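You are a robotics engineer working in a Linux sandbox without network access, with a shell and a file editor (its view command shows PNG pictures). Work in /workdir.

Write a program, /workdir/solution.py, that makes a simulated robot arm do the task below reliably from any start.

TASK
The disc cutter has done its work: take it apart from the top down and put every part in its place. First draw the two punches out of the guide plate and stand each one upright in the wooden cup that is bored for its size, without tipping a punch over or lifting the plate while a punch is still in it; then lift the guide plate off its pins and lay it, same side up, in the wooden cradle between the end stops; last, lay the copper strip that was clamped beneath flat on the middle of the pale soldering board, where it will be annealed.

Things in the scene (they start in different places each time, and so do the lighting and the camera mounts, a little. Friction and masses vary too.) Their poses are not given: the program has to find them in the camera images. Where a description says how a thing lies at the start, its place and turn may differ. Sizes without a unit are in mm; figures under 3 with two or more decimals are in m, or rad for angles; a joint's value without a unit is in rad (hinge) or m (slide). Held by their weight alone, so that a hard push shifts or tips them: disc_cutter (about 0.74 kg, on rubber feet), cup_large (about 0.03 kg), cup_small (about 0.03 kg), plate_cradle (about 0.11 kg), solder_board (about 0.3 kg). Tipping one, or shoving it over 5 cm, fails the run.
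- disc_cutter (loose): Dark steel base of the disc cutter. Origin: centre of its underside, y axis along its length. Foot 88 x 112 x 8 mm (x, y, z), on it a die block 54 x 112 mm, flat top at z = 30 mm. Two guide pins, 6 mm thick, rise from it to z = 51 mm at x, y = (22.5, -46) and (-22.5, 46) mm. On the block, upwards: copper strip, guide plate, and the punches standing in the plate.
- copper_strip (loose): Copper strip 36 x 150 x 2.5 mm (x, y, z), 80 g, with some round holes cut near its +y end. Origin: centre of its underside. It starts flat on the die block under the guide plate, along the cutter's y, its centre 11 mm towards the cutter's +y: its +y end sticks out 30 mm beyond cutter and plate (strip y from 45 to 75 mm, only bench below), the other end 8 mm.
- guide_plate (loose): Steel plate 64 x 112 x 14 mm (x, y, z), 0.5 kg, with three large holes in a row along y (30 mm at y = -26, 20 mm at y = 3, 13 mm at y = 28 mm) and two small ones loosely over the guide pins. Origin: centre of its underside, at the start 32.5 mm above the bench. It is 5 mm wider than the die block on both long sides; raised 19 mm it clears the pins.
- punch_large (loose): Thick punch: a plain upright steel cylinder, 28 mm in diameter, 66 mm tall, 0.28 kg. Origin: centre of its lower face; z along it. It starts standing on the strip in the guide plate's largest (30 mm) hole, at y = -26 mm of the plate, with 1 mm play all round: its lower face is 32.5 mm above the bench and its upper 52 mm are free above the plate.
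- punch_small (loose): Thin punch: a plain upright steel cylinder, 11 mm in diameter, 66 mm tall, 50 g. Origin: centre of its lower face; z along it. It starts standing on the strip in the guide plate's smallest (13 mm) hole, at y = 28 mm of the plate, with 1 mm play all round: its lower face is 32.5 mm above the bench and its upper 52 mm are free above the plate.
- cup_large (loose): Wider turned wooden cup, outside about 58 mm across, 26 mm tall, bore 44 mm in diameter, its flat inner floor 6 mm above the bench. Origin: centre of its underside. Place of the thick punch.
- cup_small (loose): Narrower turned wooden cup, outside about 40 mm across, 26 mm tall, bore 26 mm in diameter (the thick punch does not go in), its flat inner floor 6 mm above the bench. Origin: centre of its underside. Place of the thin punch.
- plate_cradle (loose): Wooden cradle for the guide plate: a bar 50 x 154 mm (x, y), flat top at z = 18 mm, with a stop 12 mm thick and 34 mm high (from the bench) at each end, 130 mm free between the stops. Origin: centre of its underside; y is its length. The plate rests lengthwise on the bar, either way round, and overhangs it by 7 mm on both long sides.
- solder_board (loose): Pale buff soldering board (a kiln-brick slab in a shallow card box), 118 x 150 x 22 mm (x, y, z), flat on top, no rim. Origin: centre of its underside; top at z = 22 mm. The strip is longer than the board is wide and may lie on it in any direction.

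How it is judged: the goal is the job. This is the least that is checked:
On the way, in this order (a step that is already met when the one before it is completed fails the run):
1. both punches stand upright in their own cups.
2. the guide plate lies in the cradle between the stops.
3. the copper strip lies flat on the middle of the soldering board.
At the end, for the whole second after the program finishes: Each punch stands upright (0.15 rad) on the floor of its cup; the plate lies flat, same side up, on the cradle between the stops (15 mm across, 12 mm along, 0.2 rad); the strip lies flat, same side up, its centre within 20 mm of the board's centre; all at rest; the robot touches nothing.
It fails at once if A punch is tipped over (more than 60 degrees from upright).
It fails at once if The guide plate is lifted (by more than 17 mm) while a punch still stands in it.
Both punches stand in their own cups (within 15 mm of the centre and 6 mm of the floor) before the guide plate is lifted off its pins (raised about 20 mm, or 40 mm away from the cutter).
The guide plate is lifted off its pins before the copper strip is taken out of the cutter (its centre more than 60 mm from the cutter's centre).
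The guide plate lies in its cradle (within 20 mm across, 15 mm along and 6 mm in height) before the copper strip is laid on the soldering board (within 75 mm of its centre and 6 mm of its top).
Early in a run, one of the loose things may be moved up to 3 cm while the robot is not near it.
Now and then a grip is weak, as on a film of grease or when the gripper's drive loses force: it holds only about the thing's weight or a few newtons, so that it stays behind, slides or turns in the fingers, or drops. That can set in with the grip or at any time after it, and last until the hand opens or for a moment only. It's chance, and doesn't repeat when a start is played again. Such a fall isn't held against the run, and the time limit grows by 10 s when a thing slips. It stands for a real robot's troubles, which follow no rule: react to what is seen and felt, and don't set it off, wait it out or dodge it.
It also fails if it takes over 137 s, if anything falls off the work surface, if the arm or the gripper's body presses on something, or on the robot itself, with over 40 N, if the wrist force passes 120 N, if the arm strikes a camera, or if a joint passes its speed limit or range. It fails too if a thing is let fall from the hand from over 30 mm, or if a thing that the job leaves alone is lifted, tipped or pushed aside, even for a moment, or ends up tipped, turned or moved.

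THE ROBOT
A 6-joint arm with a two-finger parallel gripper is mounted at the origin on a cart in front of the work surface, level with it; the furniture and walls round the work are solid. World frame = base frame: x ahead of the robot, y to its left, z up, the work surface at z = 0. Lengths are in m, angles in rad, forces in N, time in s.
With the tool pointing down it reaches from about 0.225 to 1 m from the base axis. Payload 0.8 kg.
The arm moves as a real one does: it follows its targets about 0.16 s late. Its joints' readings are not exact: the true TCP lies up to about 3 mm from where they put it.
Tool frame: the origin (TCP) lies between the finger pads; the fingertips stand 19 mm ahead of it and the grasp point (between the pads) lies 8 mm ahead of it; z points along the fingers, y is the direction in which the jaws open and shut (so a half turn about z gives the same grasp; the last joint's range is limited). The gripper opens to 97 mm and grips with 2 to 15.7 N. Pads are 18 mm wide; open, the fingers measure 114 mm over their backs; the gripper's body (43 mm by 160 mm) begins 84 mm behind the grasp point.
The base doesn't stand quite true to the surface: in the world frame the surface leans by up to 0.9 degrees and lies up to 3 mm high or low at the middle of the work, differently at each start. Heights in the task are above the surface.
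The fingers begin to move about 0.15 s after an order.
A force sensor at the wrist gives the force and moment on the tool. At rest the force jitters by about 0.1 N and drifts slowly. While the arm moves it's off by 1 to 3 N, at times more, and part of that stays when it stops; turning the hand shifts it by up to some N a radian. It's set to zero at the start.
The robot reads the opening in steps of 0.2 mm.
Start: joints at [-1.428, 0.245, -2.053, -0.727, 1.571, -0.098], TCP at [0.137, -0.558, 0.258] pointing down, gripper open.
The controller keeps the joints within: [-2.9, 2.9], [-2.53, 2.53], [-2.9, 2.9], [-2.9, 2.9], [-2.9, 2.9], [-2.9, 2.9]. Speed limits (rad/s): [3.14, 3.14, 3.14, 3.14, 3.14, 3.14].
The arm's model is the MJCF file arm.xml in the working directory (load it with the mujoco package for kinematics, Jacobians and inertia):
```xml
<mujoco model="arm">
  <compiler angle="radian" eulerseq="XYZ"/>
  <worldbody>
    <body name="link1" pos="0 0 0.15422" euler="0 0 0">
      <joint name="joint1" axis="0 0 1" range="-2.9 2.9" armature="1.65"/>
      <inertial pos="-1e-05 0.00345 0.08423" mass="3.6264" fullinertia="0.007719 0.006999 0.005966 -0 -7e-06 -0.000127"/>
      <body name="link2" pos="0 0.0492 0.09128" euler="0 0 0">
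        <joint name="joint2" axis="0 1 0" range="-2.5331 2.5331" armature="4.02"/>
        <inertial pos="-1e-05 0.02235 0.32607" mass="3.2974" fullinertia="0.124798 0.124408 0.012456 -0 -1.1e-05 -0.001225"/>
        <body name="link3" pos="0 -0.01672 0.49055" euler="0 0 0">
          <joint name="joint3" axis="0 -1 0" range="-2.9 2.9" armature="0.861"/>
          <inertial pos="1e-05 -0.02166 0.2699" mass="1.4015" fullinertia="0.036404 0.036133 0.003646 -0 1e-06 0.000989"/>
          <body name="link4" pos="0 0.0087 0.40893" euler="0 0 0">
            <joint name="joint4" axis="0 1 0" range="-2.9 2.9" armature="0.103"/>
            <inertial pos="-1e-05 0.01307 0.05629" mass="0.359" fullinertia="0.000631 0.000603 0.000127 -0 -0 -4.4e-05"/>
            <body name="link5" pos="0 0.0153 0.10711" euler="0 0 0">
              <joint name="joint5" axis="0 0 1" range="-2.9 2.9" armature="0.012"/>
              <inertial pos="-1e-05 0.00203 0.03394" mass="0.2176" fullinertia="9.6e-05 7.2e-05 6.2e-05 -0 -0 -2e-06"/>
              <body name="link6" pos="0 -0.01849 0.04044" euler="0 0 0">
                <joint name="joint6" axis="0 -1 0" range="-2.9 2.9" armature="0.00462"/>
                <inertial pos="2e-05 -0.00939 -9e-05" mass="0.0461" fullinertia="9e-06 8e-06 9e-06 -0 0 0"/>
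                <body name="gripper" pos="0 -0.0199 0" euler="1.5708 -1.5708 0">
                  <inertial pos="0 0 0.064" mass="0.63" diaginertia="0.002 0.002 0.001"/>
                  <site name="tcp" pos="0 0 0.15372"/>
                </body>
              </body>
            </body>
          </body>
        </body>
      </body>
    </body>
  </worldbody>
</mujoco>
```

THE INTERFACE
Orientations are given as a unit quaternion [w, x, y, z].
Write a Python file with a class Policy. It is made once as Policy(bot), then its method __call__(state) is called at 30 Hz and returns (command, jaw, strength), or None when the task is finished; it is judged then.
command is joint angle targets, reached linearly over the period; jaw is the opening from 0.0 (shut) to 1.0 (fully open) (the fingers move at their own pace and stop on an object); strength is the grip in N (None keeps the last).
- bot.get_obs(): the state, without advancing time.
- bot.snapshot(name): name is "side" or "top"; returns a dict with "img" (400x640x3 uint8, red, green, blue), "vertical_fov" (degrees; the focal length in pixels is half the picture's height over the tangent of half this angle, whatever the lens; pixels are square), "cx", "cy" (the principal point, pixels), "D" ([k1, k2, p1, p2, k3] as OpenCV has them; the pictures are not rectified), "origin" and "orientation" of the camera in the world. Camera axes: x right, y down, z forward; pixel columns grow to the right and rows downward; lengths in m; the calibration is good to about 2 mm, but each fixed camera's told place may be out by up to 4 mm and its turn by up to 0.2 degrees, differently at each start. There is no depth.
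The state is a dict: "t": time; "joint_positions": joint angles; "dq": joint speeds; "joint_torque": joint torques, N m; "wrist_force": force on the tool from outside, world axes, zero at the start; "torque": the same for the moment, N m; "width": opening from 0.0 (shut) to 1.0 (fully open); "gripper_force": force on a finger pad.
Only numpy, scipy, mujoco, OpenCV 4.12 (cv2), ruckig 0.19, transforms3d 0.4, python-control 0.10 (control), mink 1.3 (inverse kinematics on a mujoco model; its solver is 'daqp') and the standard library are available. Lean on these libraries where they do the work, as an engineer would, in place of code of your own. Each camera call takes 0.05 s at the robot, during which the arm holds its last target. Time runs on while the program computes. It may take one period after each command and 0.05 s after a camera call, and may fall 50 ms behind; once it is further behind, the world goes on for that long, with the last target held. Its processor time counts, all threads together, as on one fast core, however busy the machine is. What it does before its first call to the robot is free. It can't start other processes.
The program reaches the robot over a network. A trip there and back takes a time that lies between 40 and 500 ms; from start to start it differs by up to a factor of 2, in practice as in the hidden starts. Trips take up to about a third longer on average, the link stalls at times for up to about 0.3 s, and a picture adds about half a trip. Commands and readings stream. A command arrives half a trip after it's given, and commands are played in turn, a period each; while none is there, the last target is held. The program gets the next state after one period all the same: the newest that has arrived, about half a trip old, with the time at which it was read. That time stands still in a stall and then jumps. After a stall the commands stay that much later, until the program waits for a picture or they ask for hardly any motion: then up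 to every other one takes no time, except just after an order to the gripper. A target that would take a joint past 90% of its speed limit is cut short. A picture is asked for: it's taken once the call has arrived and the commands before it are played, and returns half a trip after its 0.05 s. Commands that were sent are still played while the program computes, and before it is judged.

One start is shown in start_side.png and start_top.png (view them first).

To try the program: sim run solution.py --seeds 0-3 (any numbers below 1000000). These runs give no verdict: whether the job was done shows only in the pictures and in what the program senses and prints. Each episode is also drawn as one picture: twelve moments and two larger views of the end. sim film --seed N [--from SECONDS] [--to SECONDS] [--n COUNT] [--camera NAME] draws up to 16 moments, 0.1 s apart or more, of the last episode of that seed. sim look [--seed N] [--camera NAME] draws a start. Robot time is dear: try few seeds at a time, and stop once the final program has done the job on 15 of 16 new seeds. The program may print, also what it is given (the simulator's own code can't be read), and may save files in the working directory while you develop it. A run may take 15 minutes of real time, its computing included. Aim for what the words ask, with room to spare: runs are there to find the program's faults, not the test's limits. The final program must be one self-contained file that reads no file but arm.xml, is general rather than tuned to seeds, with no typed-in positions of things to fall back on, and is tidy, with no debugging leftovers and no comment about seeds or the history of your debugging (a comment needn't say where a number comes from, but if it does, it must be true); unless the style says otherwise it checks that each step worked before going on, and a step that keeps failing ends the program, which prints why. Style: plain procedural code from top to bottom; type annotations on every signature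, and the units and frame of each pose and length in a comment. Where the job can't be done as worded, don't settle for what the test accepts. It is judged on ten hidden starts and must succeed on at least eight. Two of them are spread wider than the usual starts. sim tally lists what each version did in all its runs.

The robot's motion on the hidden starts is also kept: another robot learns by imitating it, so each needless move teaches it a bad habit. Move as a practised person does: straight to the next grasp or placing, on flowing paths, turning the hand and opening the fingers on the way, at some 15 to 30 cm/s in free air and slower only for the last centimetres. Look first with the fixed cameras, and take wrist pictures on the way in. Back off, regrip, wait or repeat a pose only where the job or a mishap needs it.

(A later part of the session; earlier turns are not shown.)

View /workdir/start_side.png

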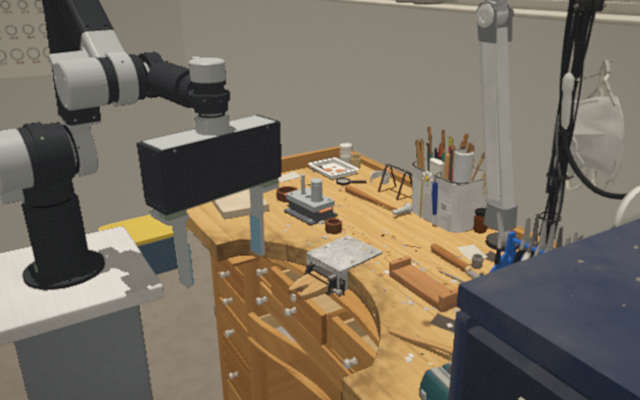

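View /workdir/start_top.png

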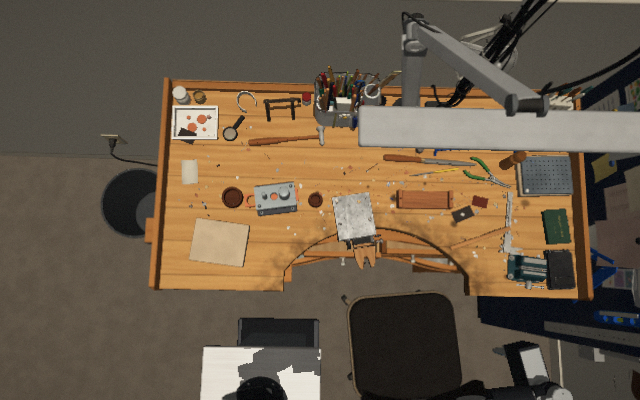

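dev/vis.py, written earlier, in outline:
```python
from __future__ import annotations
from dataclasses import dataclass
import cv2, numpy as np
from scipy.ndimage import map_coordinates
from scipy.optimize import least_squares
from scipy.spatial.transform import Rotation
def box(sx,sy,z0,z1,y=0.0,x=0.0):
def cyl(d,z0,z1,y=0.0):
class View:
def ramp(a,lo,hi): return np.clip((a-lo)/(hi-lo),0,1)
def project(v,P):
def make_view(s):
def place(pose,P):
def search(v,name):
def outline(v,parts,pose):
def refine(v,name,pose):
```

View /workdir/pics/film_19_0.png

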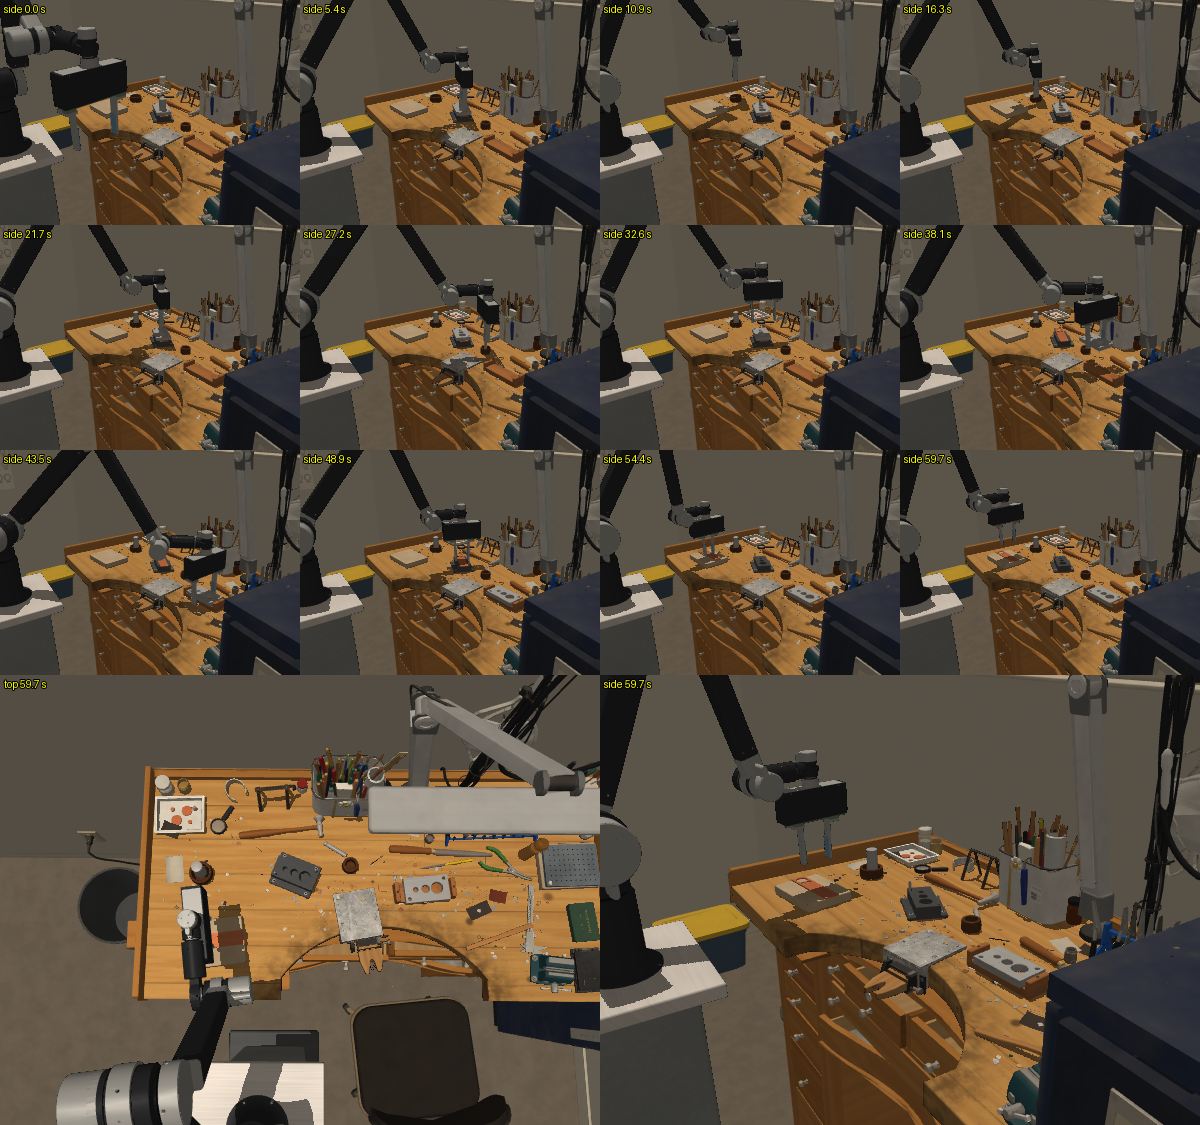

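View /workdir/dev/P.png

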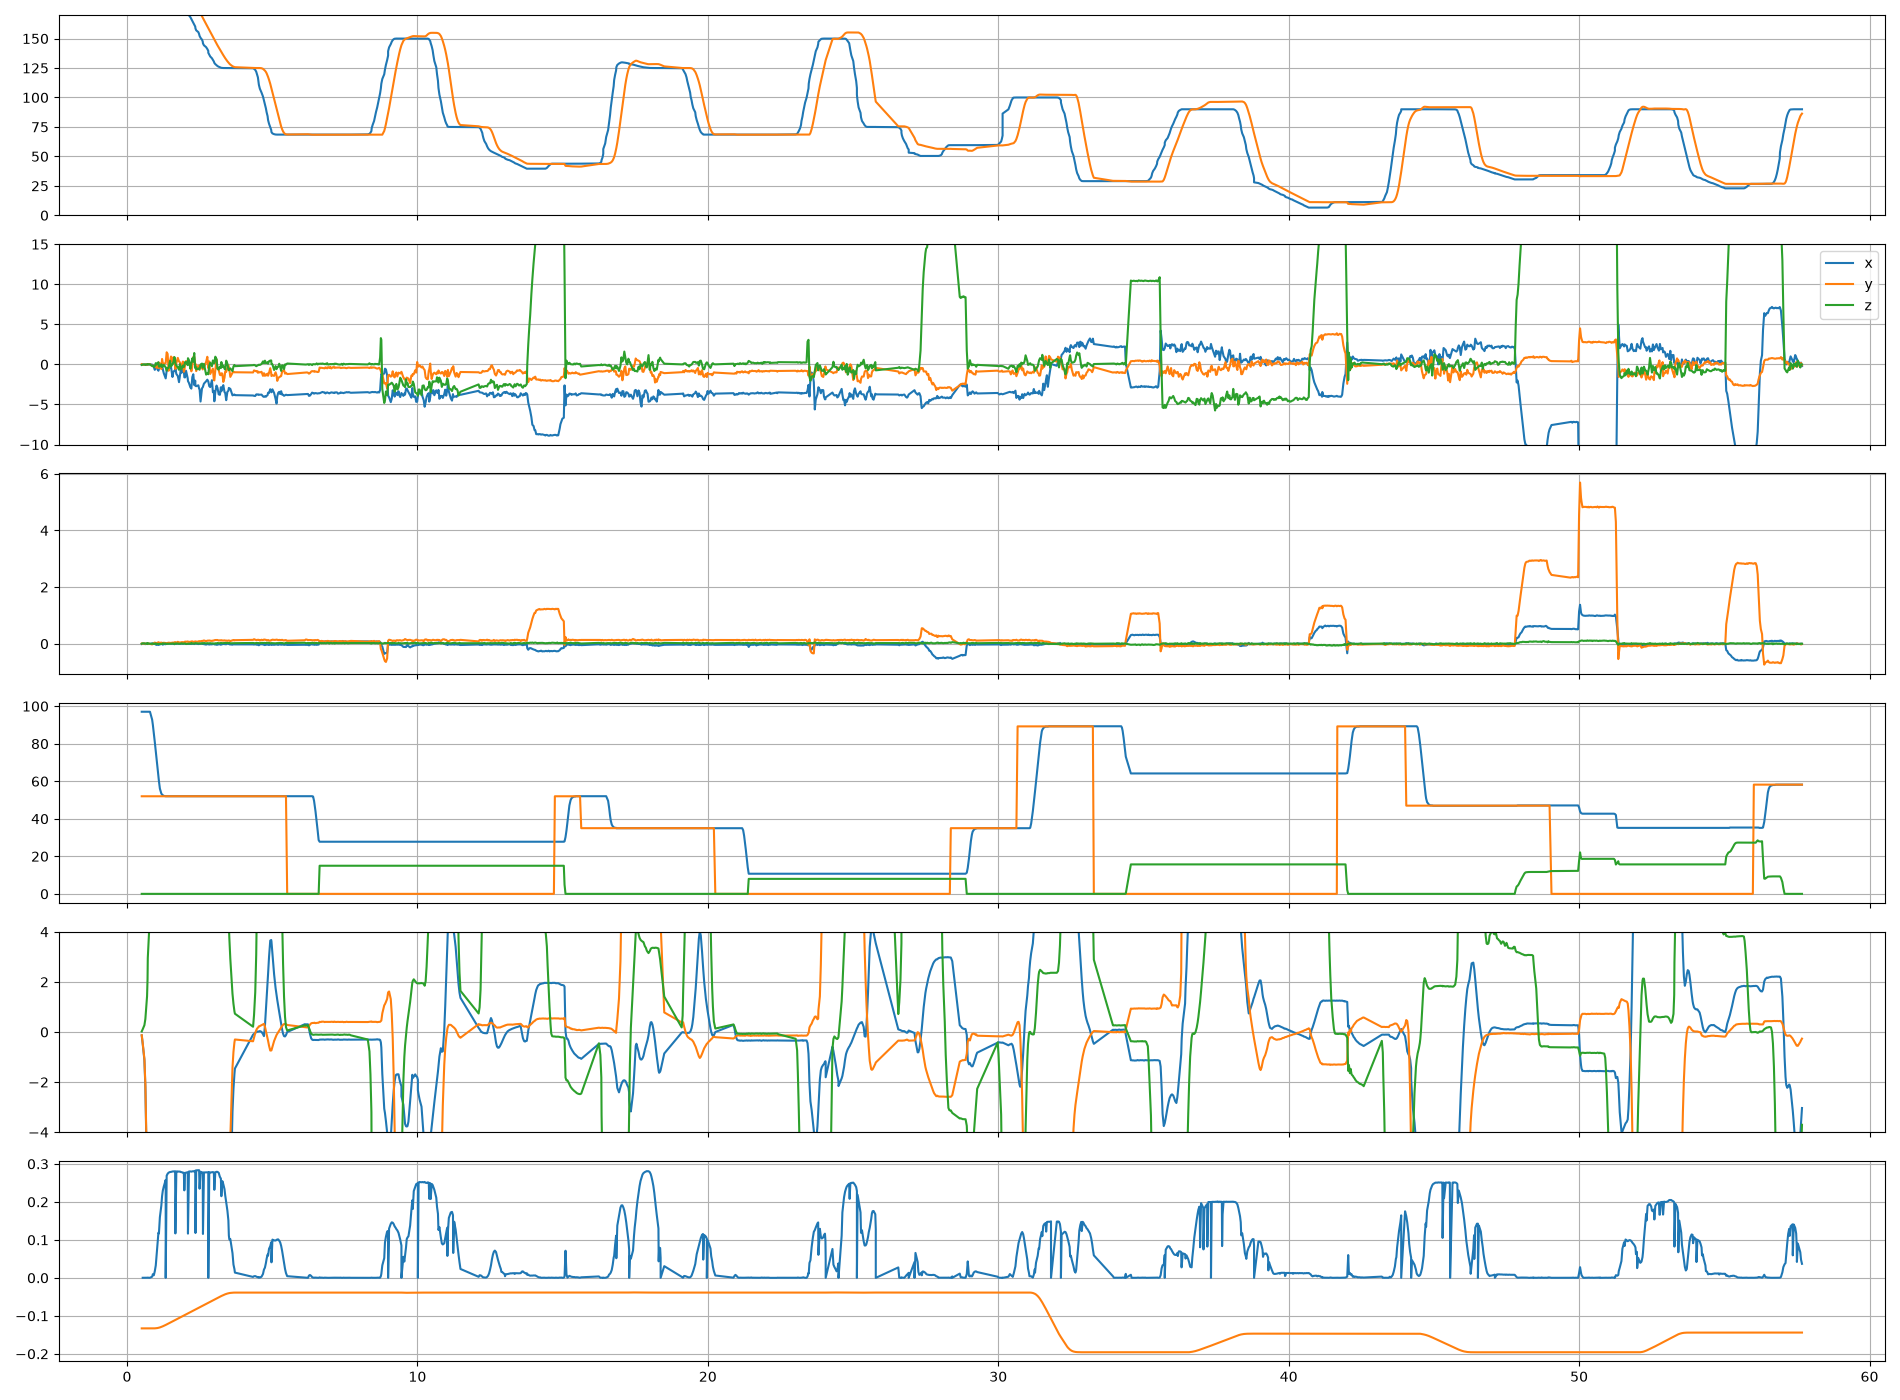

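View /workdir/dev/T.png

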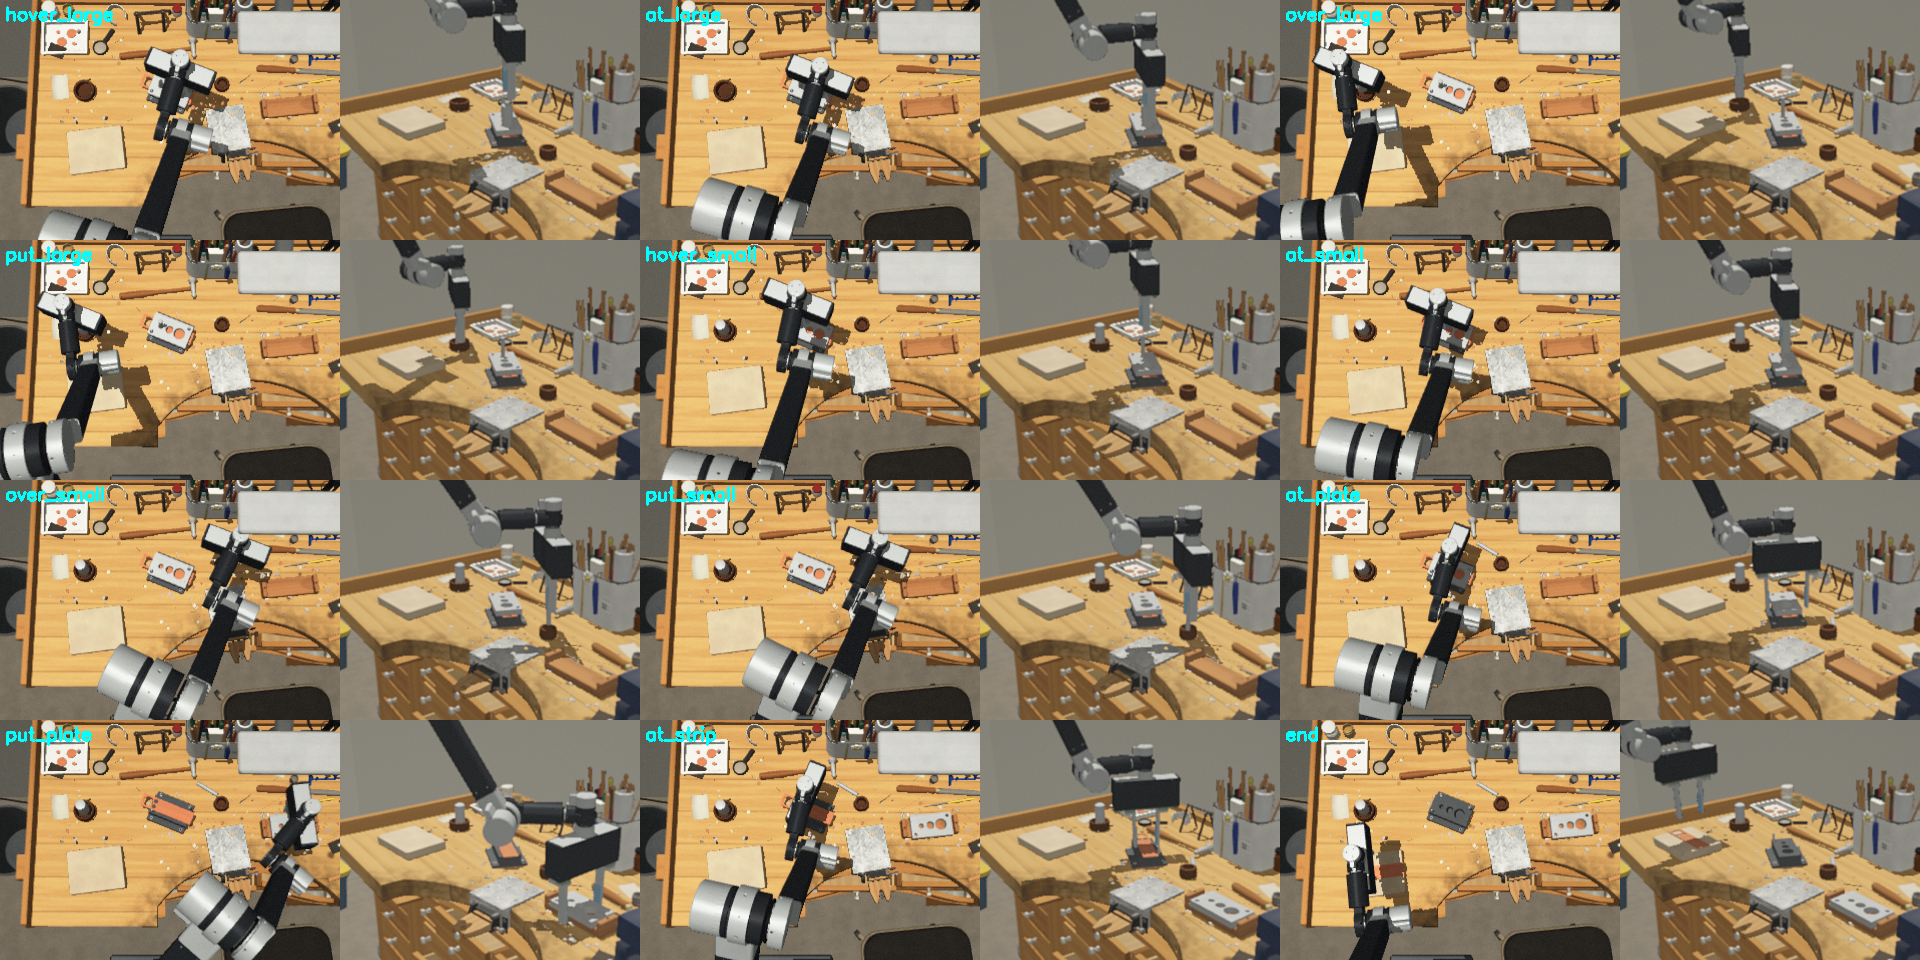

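```bash
cd /workdir/dev; python - <<'E'
import pickle,cv2,numpy as np
from vis import *
np.set_printoptions(precision=4,suppress=True,linewidth=200)
D=pickle.load(open('../data/e3189772.pkl','rb')); d=D['pics']
for k,p in d.items():
    v=make_view(p['top']); print(k,[ (n,refine(v,n,D['O'][n])) for n in ('plate','cup_large','cup_small')])
T=[]
for k in ('hover_large','grip_large','over_large','grip_small','over_small','at_strip'):
    p=d[k]; P=p['pose']
    for cam,z in (('top',.13),('side',.02)):
        v=make_view(p[cam]); c=project(v,P[:3]+[0,0,z]).round().astype(int)
        im=cv2.resize(v.img[c[1]-48:c[1]+48,c[0]-48:c[0]+48],None,fx=5,fy=5,interpolation=cv2.INTER_CUBIC)
        hp=[P[0],P[1],P[3]]
        pts=np.vstack([box(.043,.16,P[2]+.095,P[2]+.16),box(.018,p['obs']['width']*.097+.017,P[2],P[2]+.04)])
        for u in project(v,place(hp,pts)):
            cv2.circle(im,tuple(((u-c+48+.5)*5-.5).round().astype(int).tolist()),2,(255,0,0),-1)
        T.append(im)
cv2.imwrite('T.png',np.vstack([np.hstack(T[i*4:i*4+4]) for i in range(3)])[...,::-1])
for a,b in((13.4,15.5),(47.4,51.6)):
  for l in D['log'][::2]:
    if a<l[0]['t']<b: print('%.2f'%l[0]['t'],'cmd %.1f'%(l[1][2]*1e3),(l[3]-l[1])[:2]*1e3,'%.2f'%(l[3][2]*1e3),l[0]['wrist_force'].round(1),'%.1f %.1f'%(l[0]['width']*97,l[0]['gripper_force']))
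E
```

View /workdir/dev/T.png

```text
start [('plate', (array([ 0.6198, -0.0851, -0.3873,  0.2878]), np.float64(0.9761904761904762))), ('cup_large', (array([ 0.6233,  0.1568, -0.0026, -0.4037]), np.float64(0.8846153846153846))), ('cup_small', (array([ 0.6333, -0.242 , -0.0001, -0.2734]), np.float64(1.0)))]
hover_large [('plate', (array([ 0.6191, -0.0847, -0.3837,  0.0328]), np.float64(0.36904761904761907))), ('cup_large', (array([ 0.6229,  0.1568, -0.0012, -0.2766]), np.float64(0.9615384615384616))), ('cup_small', (array([ 0.6422, -0.2289,  0.0012, -0.4122]), np.float64(0.9285714285714286)))]
at_large [('plate', (array([ 0.6194, -0.084 , -0.375 , -0.1044]), np.float64(0.2857142857142857))), ('cup_large', (array([ 0.623 ,  0.1567, -0.002 , -0.3295]), np.float64(0.9423076923076923))), ('cup_small', (array([ 0.642 , -0.2291,  0.0008, -0.4316]), np.float64(0.9642857142857143)))]
grip_large [('plate', (array([ 0.6196, -0.0841, -0.3729, -0.0731]), np.float64(0.2857142857142857))), ('cup_large', (array([ 0.6233,  0.157 , -0.0014, -0.3542]), np.float64(0.9423076923076923))), ('cup_small', (array([ 0.642 , -0.229 ,  0.0004, -0.4514]), np.float64(0.9642857142857143)))]
over_large [('plate', (array([ 0.6185, -0.0851, -0.3886,  0.3432]), np.float64(0.9642857142857143))), ('cup_large', (array([ 0.6229,  0.1585, -0.0005, -0.5437]), np.float64(0.3269230769230769))), ('cup_small', (array([ 0.6421, -0.229 ,  0.0009, -0.3585]), np.float64(0.9642857142857143)))]
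put_large [('plate', (array([ 0.6184, -0.0852, -0.3881,  0.3   ]), np.float64(0.9642857142857143))), ('cup_large', (array([ 0.6217,  0.1567, -0.0012, -0.9708]), np.float64(0.2692307692307692))), ('cup_small', (array([ 0.642 , -0.229 , -0.0001, -0.4462]), np.float64(1.0)))]
hover_small [('plate', (array([ 0.6179, -0.0851, -0.3511,  0.0098]), np.float64(0.11904761904761904))), ('cup_large', (array([ 0.6233,  0.1565,  0.0005, -0.1662]), np.float64(0.7307692307692307))), ('cup_small', (array([ 0.6417, -0.2291,  0.0005, -0.2851]), np.float64(0.8928571428571429)))]
at_small [('plate', (array([ 0.6207, -0.0841, -0.3545,  0.6339]), np.float64(0.13095238095238096))), ('cup_large', (array([ 0.6235,  0.1569, -0.0004, -0.2775]), np.float64(0.7307692307692307))), ('cup_small', (array([ 0.6422, -0.2292,  0.0008, -0.4834]), np.float64(1.0)))]
grip_small [('plate', (array([ 0.6204, -0.0839, -0.3524,  0.6906]), np.float64(0.13095238095238096))), ('cup_large', (array([ 0.6238,  0.157 , -0.0012, -0.2436]), np.float64(0.7307692307692307))), ('cup_small', (array([ 0.6418, -0.2292,  0.0015, -0.3283]), np.float64(1.0)))]
over_small [('plate', (array([ 0.6185, -0.0851, -0.3884,  0.3394]), np.float64(0.9642857142857143))), ('cup_large', (array([ 0.6238,  0.1569, -0.    , -0.2417]), np.float64(0.6730769230769231))), ('cup_small', (array([ 0.5846, -0.1398, -0.001 , -6.1041]), np.float64(0.19230769230769232)))]
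put_small [('plate', (array([ 0.6185, -0.0851, -0.389 ,  0.3011]), np.float64(0.9642857142857143))), ('cup_large', (array([ 0.6234,  0.157 , -0.001 , -0.2956]), np.float64(0.7692307692307693))), ('cup_small', (array([ 0.611 , -0.2571,  0.0004, -0.355 ]), np.float64(0.0)))]
at_plate [('plate', (array([ 0.618 , -0.0845, -0.3919,  0.0762]), np.float64(0.23809523809523808))), ('cup_large', (array([ 0.6239,  0.1573,  0.0012, -0.2779]), np.float64(0.75))), ('cup_small', (array([ 0.6439, -0.2269, -0.0004, -0.4171]), np.float64(0.9642857142857143)))]
put_plate [('plate', (array([ 0.6176, -0.0762, -0.3891,  0.8091]), np.float64(0.023809523809523808))), ('cup_large', (array([ 0.6236,  0.1568, -0.0012, -0.259 ]), np.float64(0.75))), ('cup_small', (array([ 0.6439, -0.2271,  0.    , -0.4463]), np.float64(1.0)))]
at_strip [('plate', (array([ 0.609 , -0.0828, -0.3778, -0.1191]), np.float64(0.08333333333333333))), ('cup_large', (array([ 0.6235,  0.1569, -0.0008, -0.2412]), np.float64(0.7692307692307693))), ('cup_small', (array([ 0.644 , -0.227 ,  0.0003, -0.4967]), np.float64(1.0)))]
end [('plate', (array([ 0.6146, -0.0824, -0.4313,  0.1837]), np.float64(0.0))), ('cup_large', (array([ 0.6235,  0.1567, -0.0011, -0.2351]), np.float64(0.75))), ('cup_small', (array([ 0.6439, -0.2271,  0.0002, -0.5218]), np.float64(0.9285714285714286)))]
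13.43 cmd 43.6 [0.1991 0.3153] 48.28 [-4.1 -0.7 -2.4] 27.8 15.0
13.50 cmd 42.8 [0.2303 0.3217] 47.48 [-4.  -0.8 -2.6] 27.8 15.0
13.56 cmd 42.0 [0.2136 0.3256] 46.77 [-3.6 -0.8 -2.5] 27.8 15.0
13.63 cmd 41.2 [-0.244   0.2374] 45.59 [-3.9 -1.1 -2.9] 27.8 15.0
13.71 cmd 40.4 [-0.3805  0.2168] 44.59 [-3.8 -1.1 -2.7] 27.8 15.0
13.77 cmd 39.6 [-0.3522  0.2282] 43.91 [-3.7 -1.  -2.4] 27.8 15.0
13.82 cmd 39.6 [0.0544 0.1812] 43.76 [-4.8 -2.2  2.5] 27.8 15.0
13.88 cmd 39.6 [0.4488 0.2819] 43.72 [-5.8 -1.8  6.1] 27.8 15.0
13.96 cmd 39.6 [0.8894 0.3632] 43.69 [-7.5 -1.8 10.6] 27.8 15.0
14.03 cmd 39.6 [1.3521 0.4359] 43.66 [-8.2 -1.7 14. ] 27.8 15.0
14.09 cmd 39.6 [1.6785 0.4965] 43.64 [-8.7 -1.9 16.1] 27.8 15.0
14.17 cmd 39.6 [1.8716 0.5222] 43.65 [-8.7 -1.9 16.7] 27.8 15.0
14.22 cmd 39.6 [1.9218 0.5331] 43.64 [-8.7 -1.9 16.6] 27.8 15.0
14.30 cmd 39.6 [1.9388 0.5365] 43.64 [-8.7 -1.9 16.6] 27.8 15.0
14.38 cmd 39.6 [1.9628 0.5356] 43.64 [-8.8 -2.  16.7] 27.8 15.0
14.43 cmd 39.8 [1.962  0.5345] 43.65 [-8.8 -2.  16.6] 27.8 15.0
14.48 cmd 41.0 [1.9598 0.528 ] 43.64 [-8.8 -2.  16.6] 27.8 15.0
14.55 cmd 42.7 [1.9561 0.5444] 43.64 [-8.9 -2.  16.7] 27.8 15.0
14.61 cmd 43.7 [1.9518 0.5474] 43.63 [-8.9 -2.  16.7] 27.8 15.0
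14.70 cmd 43.8 [1.9646 0.5456] 43.64 [-8.8 -2.1 16.7] 27.8 15.0
14.77 cmd 43.8 [1.9471 0.5436] 43.63 [-8.8 -2.  16.7] 27.8 15.0
14.82 cmd 43.8 [1.9505 0.542 ] 43.64 [-8.9 -2.  16.6] 27.8 15.0
14.90 cmd 43.8 [1.9166 0.533 ] 43.62 [-8.  -1.9 17.9] 27.8 15.0
14.96 cmd 43.8 [1.8796 0.5373] 43.61 [-7.1 -1.6 19.1] 27.8 15.0
15.04 cmd 43.8 [1.8589 0.5346] 43.60 [-6.7 -1.5 19.8] 27.8 15.0
15.10 cmd 43.8 [0.0262 0.228 ] 42.00 [-5.1 -1.  -1.7] 30.2 0.0
15.17 cmd 43.8 [-0.2668  0.1964] 41.89 [-4.  -0.9  0.2] 38.1 0.0
15.23 cmd 43.8 [-0.4938  0.1763] 41.73 [-3.6 -1.1  0.2] 47.1 0.0
15.31 cmd 43.8 [-0.6902  0.1391] 41.58 [-3.8 -1.1  0. ] 51.0 0.0
15.37 cmd 43.8 [-0.7957  0.1088] 41.50 [-3.7 -1.1 -0. ] 51.7 0.0
15.43 cmd 43.8 [-0.896   0.0922] 41.44 [-3.7 -1.1  0. ] 51.9 0.0
15.48 cmd 43.8 [-0.9557  0.0769] 41.39 [-3.9 -1.1  0.1] 52.0 0.0
47.48 cmd 32.9 [ 0.1084 -0.0493] 36.37 [ 2.  -1.2  0.2] 46.9 0.0
47.56 cmd 32.3 [ 0.113  -0.0457] 35.69 [ 2.3 -1.1 -0. ] 46.9 0.0
47.62 cmd 31.8 [ 0.097  -0.0479] 35.13 [ 2.1 -1.1 -0. ] 46.9 0.0
47.69 cmd 31.3 [ 0.1002 -0.0513] 34.59 [ 2.2 -1.1  0.3] 46.9 0.0
47.75 cmd 30.7 [ 0.1009 -0.057 ] 34.12 [ 2.1 -0.9  0.1] 46.9 0.0
47.82 cmd 30.5 [ 0.1636 -0.0606] 33.70 [ 0.1 -0.8  4.7] 46.9 2.2
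47.88 cmd 30.5 [ 0.1948 -0.062 ] 33.65 [-2.  -0.2  8.7] 47.1 4.3
47.95 cmd 30.5 [ 0.2197 -0.065 ] 33.62 [-3.9 -0.  12.3] 47.1 6.1
48.02 cmd 30.5 [ 0.2559 -0.0772] 33.58 [-6.   0.4 16.2] 47.1 8.0
48.08 cmd 30.5 [ 0.3003 -0.0831] 33.55 [-8.2  0.6 19.9] 47.1 9.9
48.15 cmd 30.5 [ 0.3232 -0.0789] 33.53 [-10.    0.8  22.8] 47.1 11.4
48.21 cmd 30.5 [ 0.3408 -0.0852] 33.53 [-10.2   0.8  23.3] 47.1 11.6
48.28 cmd 30.5 [ 0.3408 -0.0913] 33.53 [-10.5   0.9  23.3] 47.1 11.6
48.34 cmd 30.5 [ 0.3425 -0.0836] 33.53 [-10.3   0.9  23.4] 47.1 11.7
48.42 cmd 30.5 [ 0.3298 -0.0802] 33.52 [-10.4   0.9  23.4] 47.1 11.7
48.46 cmd 31.1 [ 0.3406 -0.0851] 33.54 [-10.5   0.8  23.4] 47.1 11.7
48.56 cmd 32.6 [ 0.3427 -0.0773] 33.53 [-10.4   0.9  23.4] 47.1 11.7
48.62 cmd 33.8 [ 0.3429 -0.0885] 33.53 [-10.4   0.9  23.5] 47.1 11.7
48.68 cmd 34.1 [ 0.3457 -0.0864] 33.54 [-10.4   0.9  23.4] 47.1 11.7
48.74 cmd 34.1 [ 0.3414 -0.0831] 33.53 [-10.4   0.9  23.4] 47.1 11.7
48.83 cmd 34.1 [ 0.336 -0.096] 33.53 [-10.4   0.9  23.5] 47.1 11.7
48.88 cmd 34.1 [ 0.3376 -0.0839] 33.53 [-10.4   0.9  23.4] 47.1 11.7
48.94 cmd 34.1 [ 0.3075 -0.0651] 33.51 [-8.8  0.6 23.9] 47.1 11.9
48.98 cmd 34.1 [ 0.2901 -0.0745] 33.50 [-8.1  0.5 24.1] 47.1 12.0
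49.71 cmd 34.1 [ 0.2718 -0.07  ] 33.49 [-7.2  0.4 24.6] 47.1 12.3
49.77 cmd 34.1 [ 0.2691 -0.0592] 33.49 [-7.3  0.3 24.7] 47.1 12.3
49.84 cmd 34.1 [ 0.2761 -0.0726] 33.49 [-7.2  0.4 24.7] 47.1 12.3
49.92 cmd 34.1 [ 0.2697 -0.0758] 33.49 [-7.2  0.4 24.6] 47.1 12.3
49.97 cmd 34.1 [ 0.2676 -0.0701] 33.49 [-7.2  0.4 24.6] 47.1 12.3
50.03 cmd 34.1 [-0.933   0.4674] 33.15 [-22.8   4.5  44.1] 43.9 22.1
50.08 cmd 34.1 [-1.4603  0.6835] 33.27 [-20.5   3.2  37.4] 42.9 18.7
50.15 cmd 34.1 [-1.5545  0.7246] 33.27 [-19.7   2.8  37.3] 42.7 18.7
50.25 cmd 34.1 [-1.5613  0.7126] 33.27 [-19.6   2.8  37.3] 42.7 18.7
50.32 cmd 34.1 [-1.5692  0.725 ] 33.27 [-19.6   2.8  37.3] 42.7 18.7
50.38 cmd 34.1 [-1.5572  0.7227] 33.28 [-19.6   2.8  37.4] 42.7 18.7
50.44 cmd 34.1 [-1.5642  0.7354] 33.26 [-19.6   2.8  37.3] 42.7 18.7
50.49 cmd 34.1 [-1.561   0.7267] 33.27 [-19.6   2.8  37.3] 42.7 18.7
50.57 cmd 34.1 [-1.5628  0.7258] 33.26 [-19.6   2.8  37.3] 42.7 18.7
50.63 cmd 34.1 [-1.5579  0.7222] 33.28 [-19.5   2.8  37.3] 42.7 18.7
50.68 cmd 34.1 [-1.5671  0.7262] 33.26 [-19.6   2.9  37.4] 42.7 18.7
50.73 cmd 34.1 [-1.5584  0.7239] 33.27 [-19.7   2.8  37.3] 42.7 18.7
50.73 cmd 34.1 [-1.5584  0.7239] 33.27 [-19.7   2.8  37.3] 42.7 18.7
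50.90 cmd 34.3 [-1.5662  0.7312] 33.27 [-19.6   2.7  37.3] 42.7 18.7
50.96 cmd 35.7 [-1.5515  0.7316] 33.28 [-19.7   2.8  37.4] 42.7 18.7
51.03 cmd 39.2 [-1.565   0.7296] 33.26 [-19.7   2.8  37.4] 42.7 18.7
51.11 cmd 44.1 [-1.5554  0.7308] 33.28 [-19.6   2.7  37.3] 42.7 18.7
51.16 cmd 49.5 [-1.5513  0.7125] 33.28 [-19.6   2.8  37.3] 42.7 18.7
51.23 cmd 54.8 [-1.6161  0.7511] 33.29 [-19.7   3.   36. ] 42.5 18.0
51.27 cmd 60.1 [-1.838   0.8266] 33.32 [-17.9   3.1  31.5] 42.0 15.6
51.35 cmd 65.5 [-2.0217  1.0038] 33.66 [ 5.  -0.2  1.5] 35.2 17.4
51.40 cmd 70.8 [-3.2085  1.1643] 33.94 [ 2.  -1.  -1.3] 35.2 15.7
51.49 cmd 76.1 [-3.9651  1.2918] 38.96 [ 2.5 -0.6 -1.6] 35.2 15.7
51.57 cmd 81.4 [-3.7352  1.2507] 46.10 [ 2.5 -0.6 -1.1] 35.2 15.7
```

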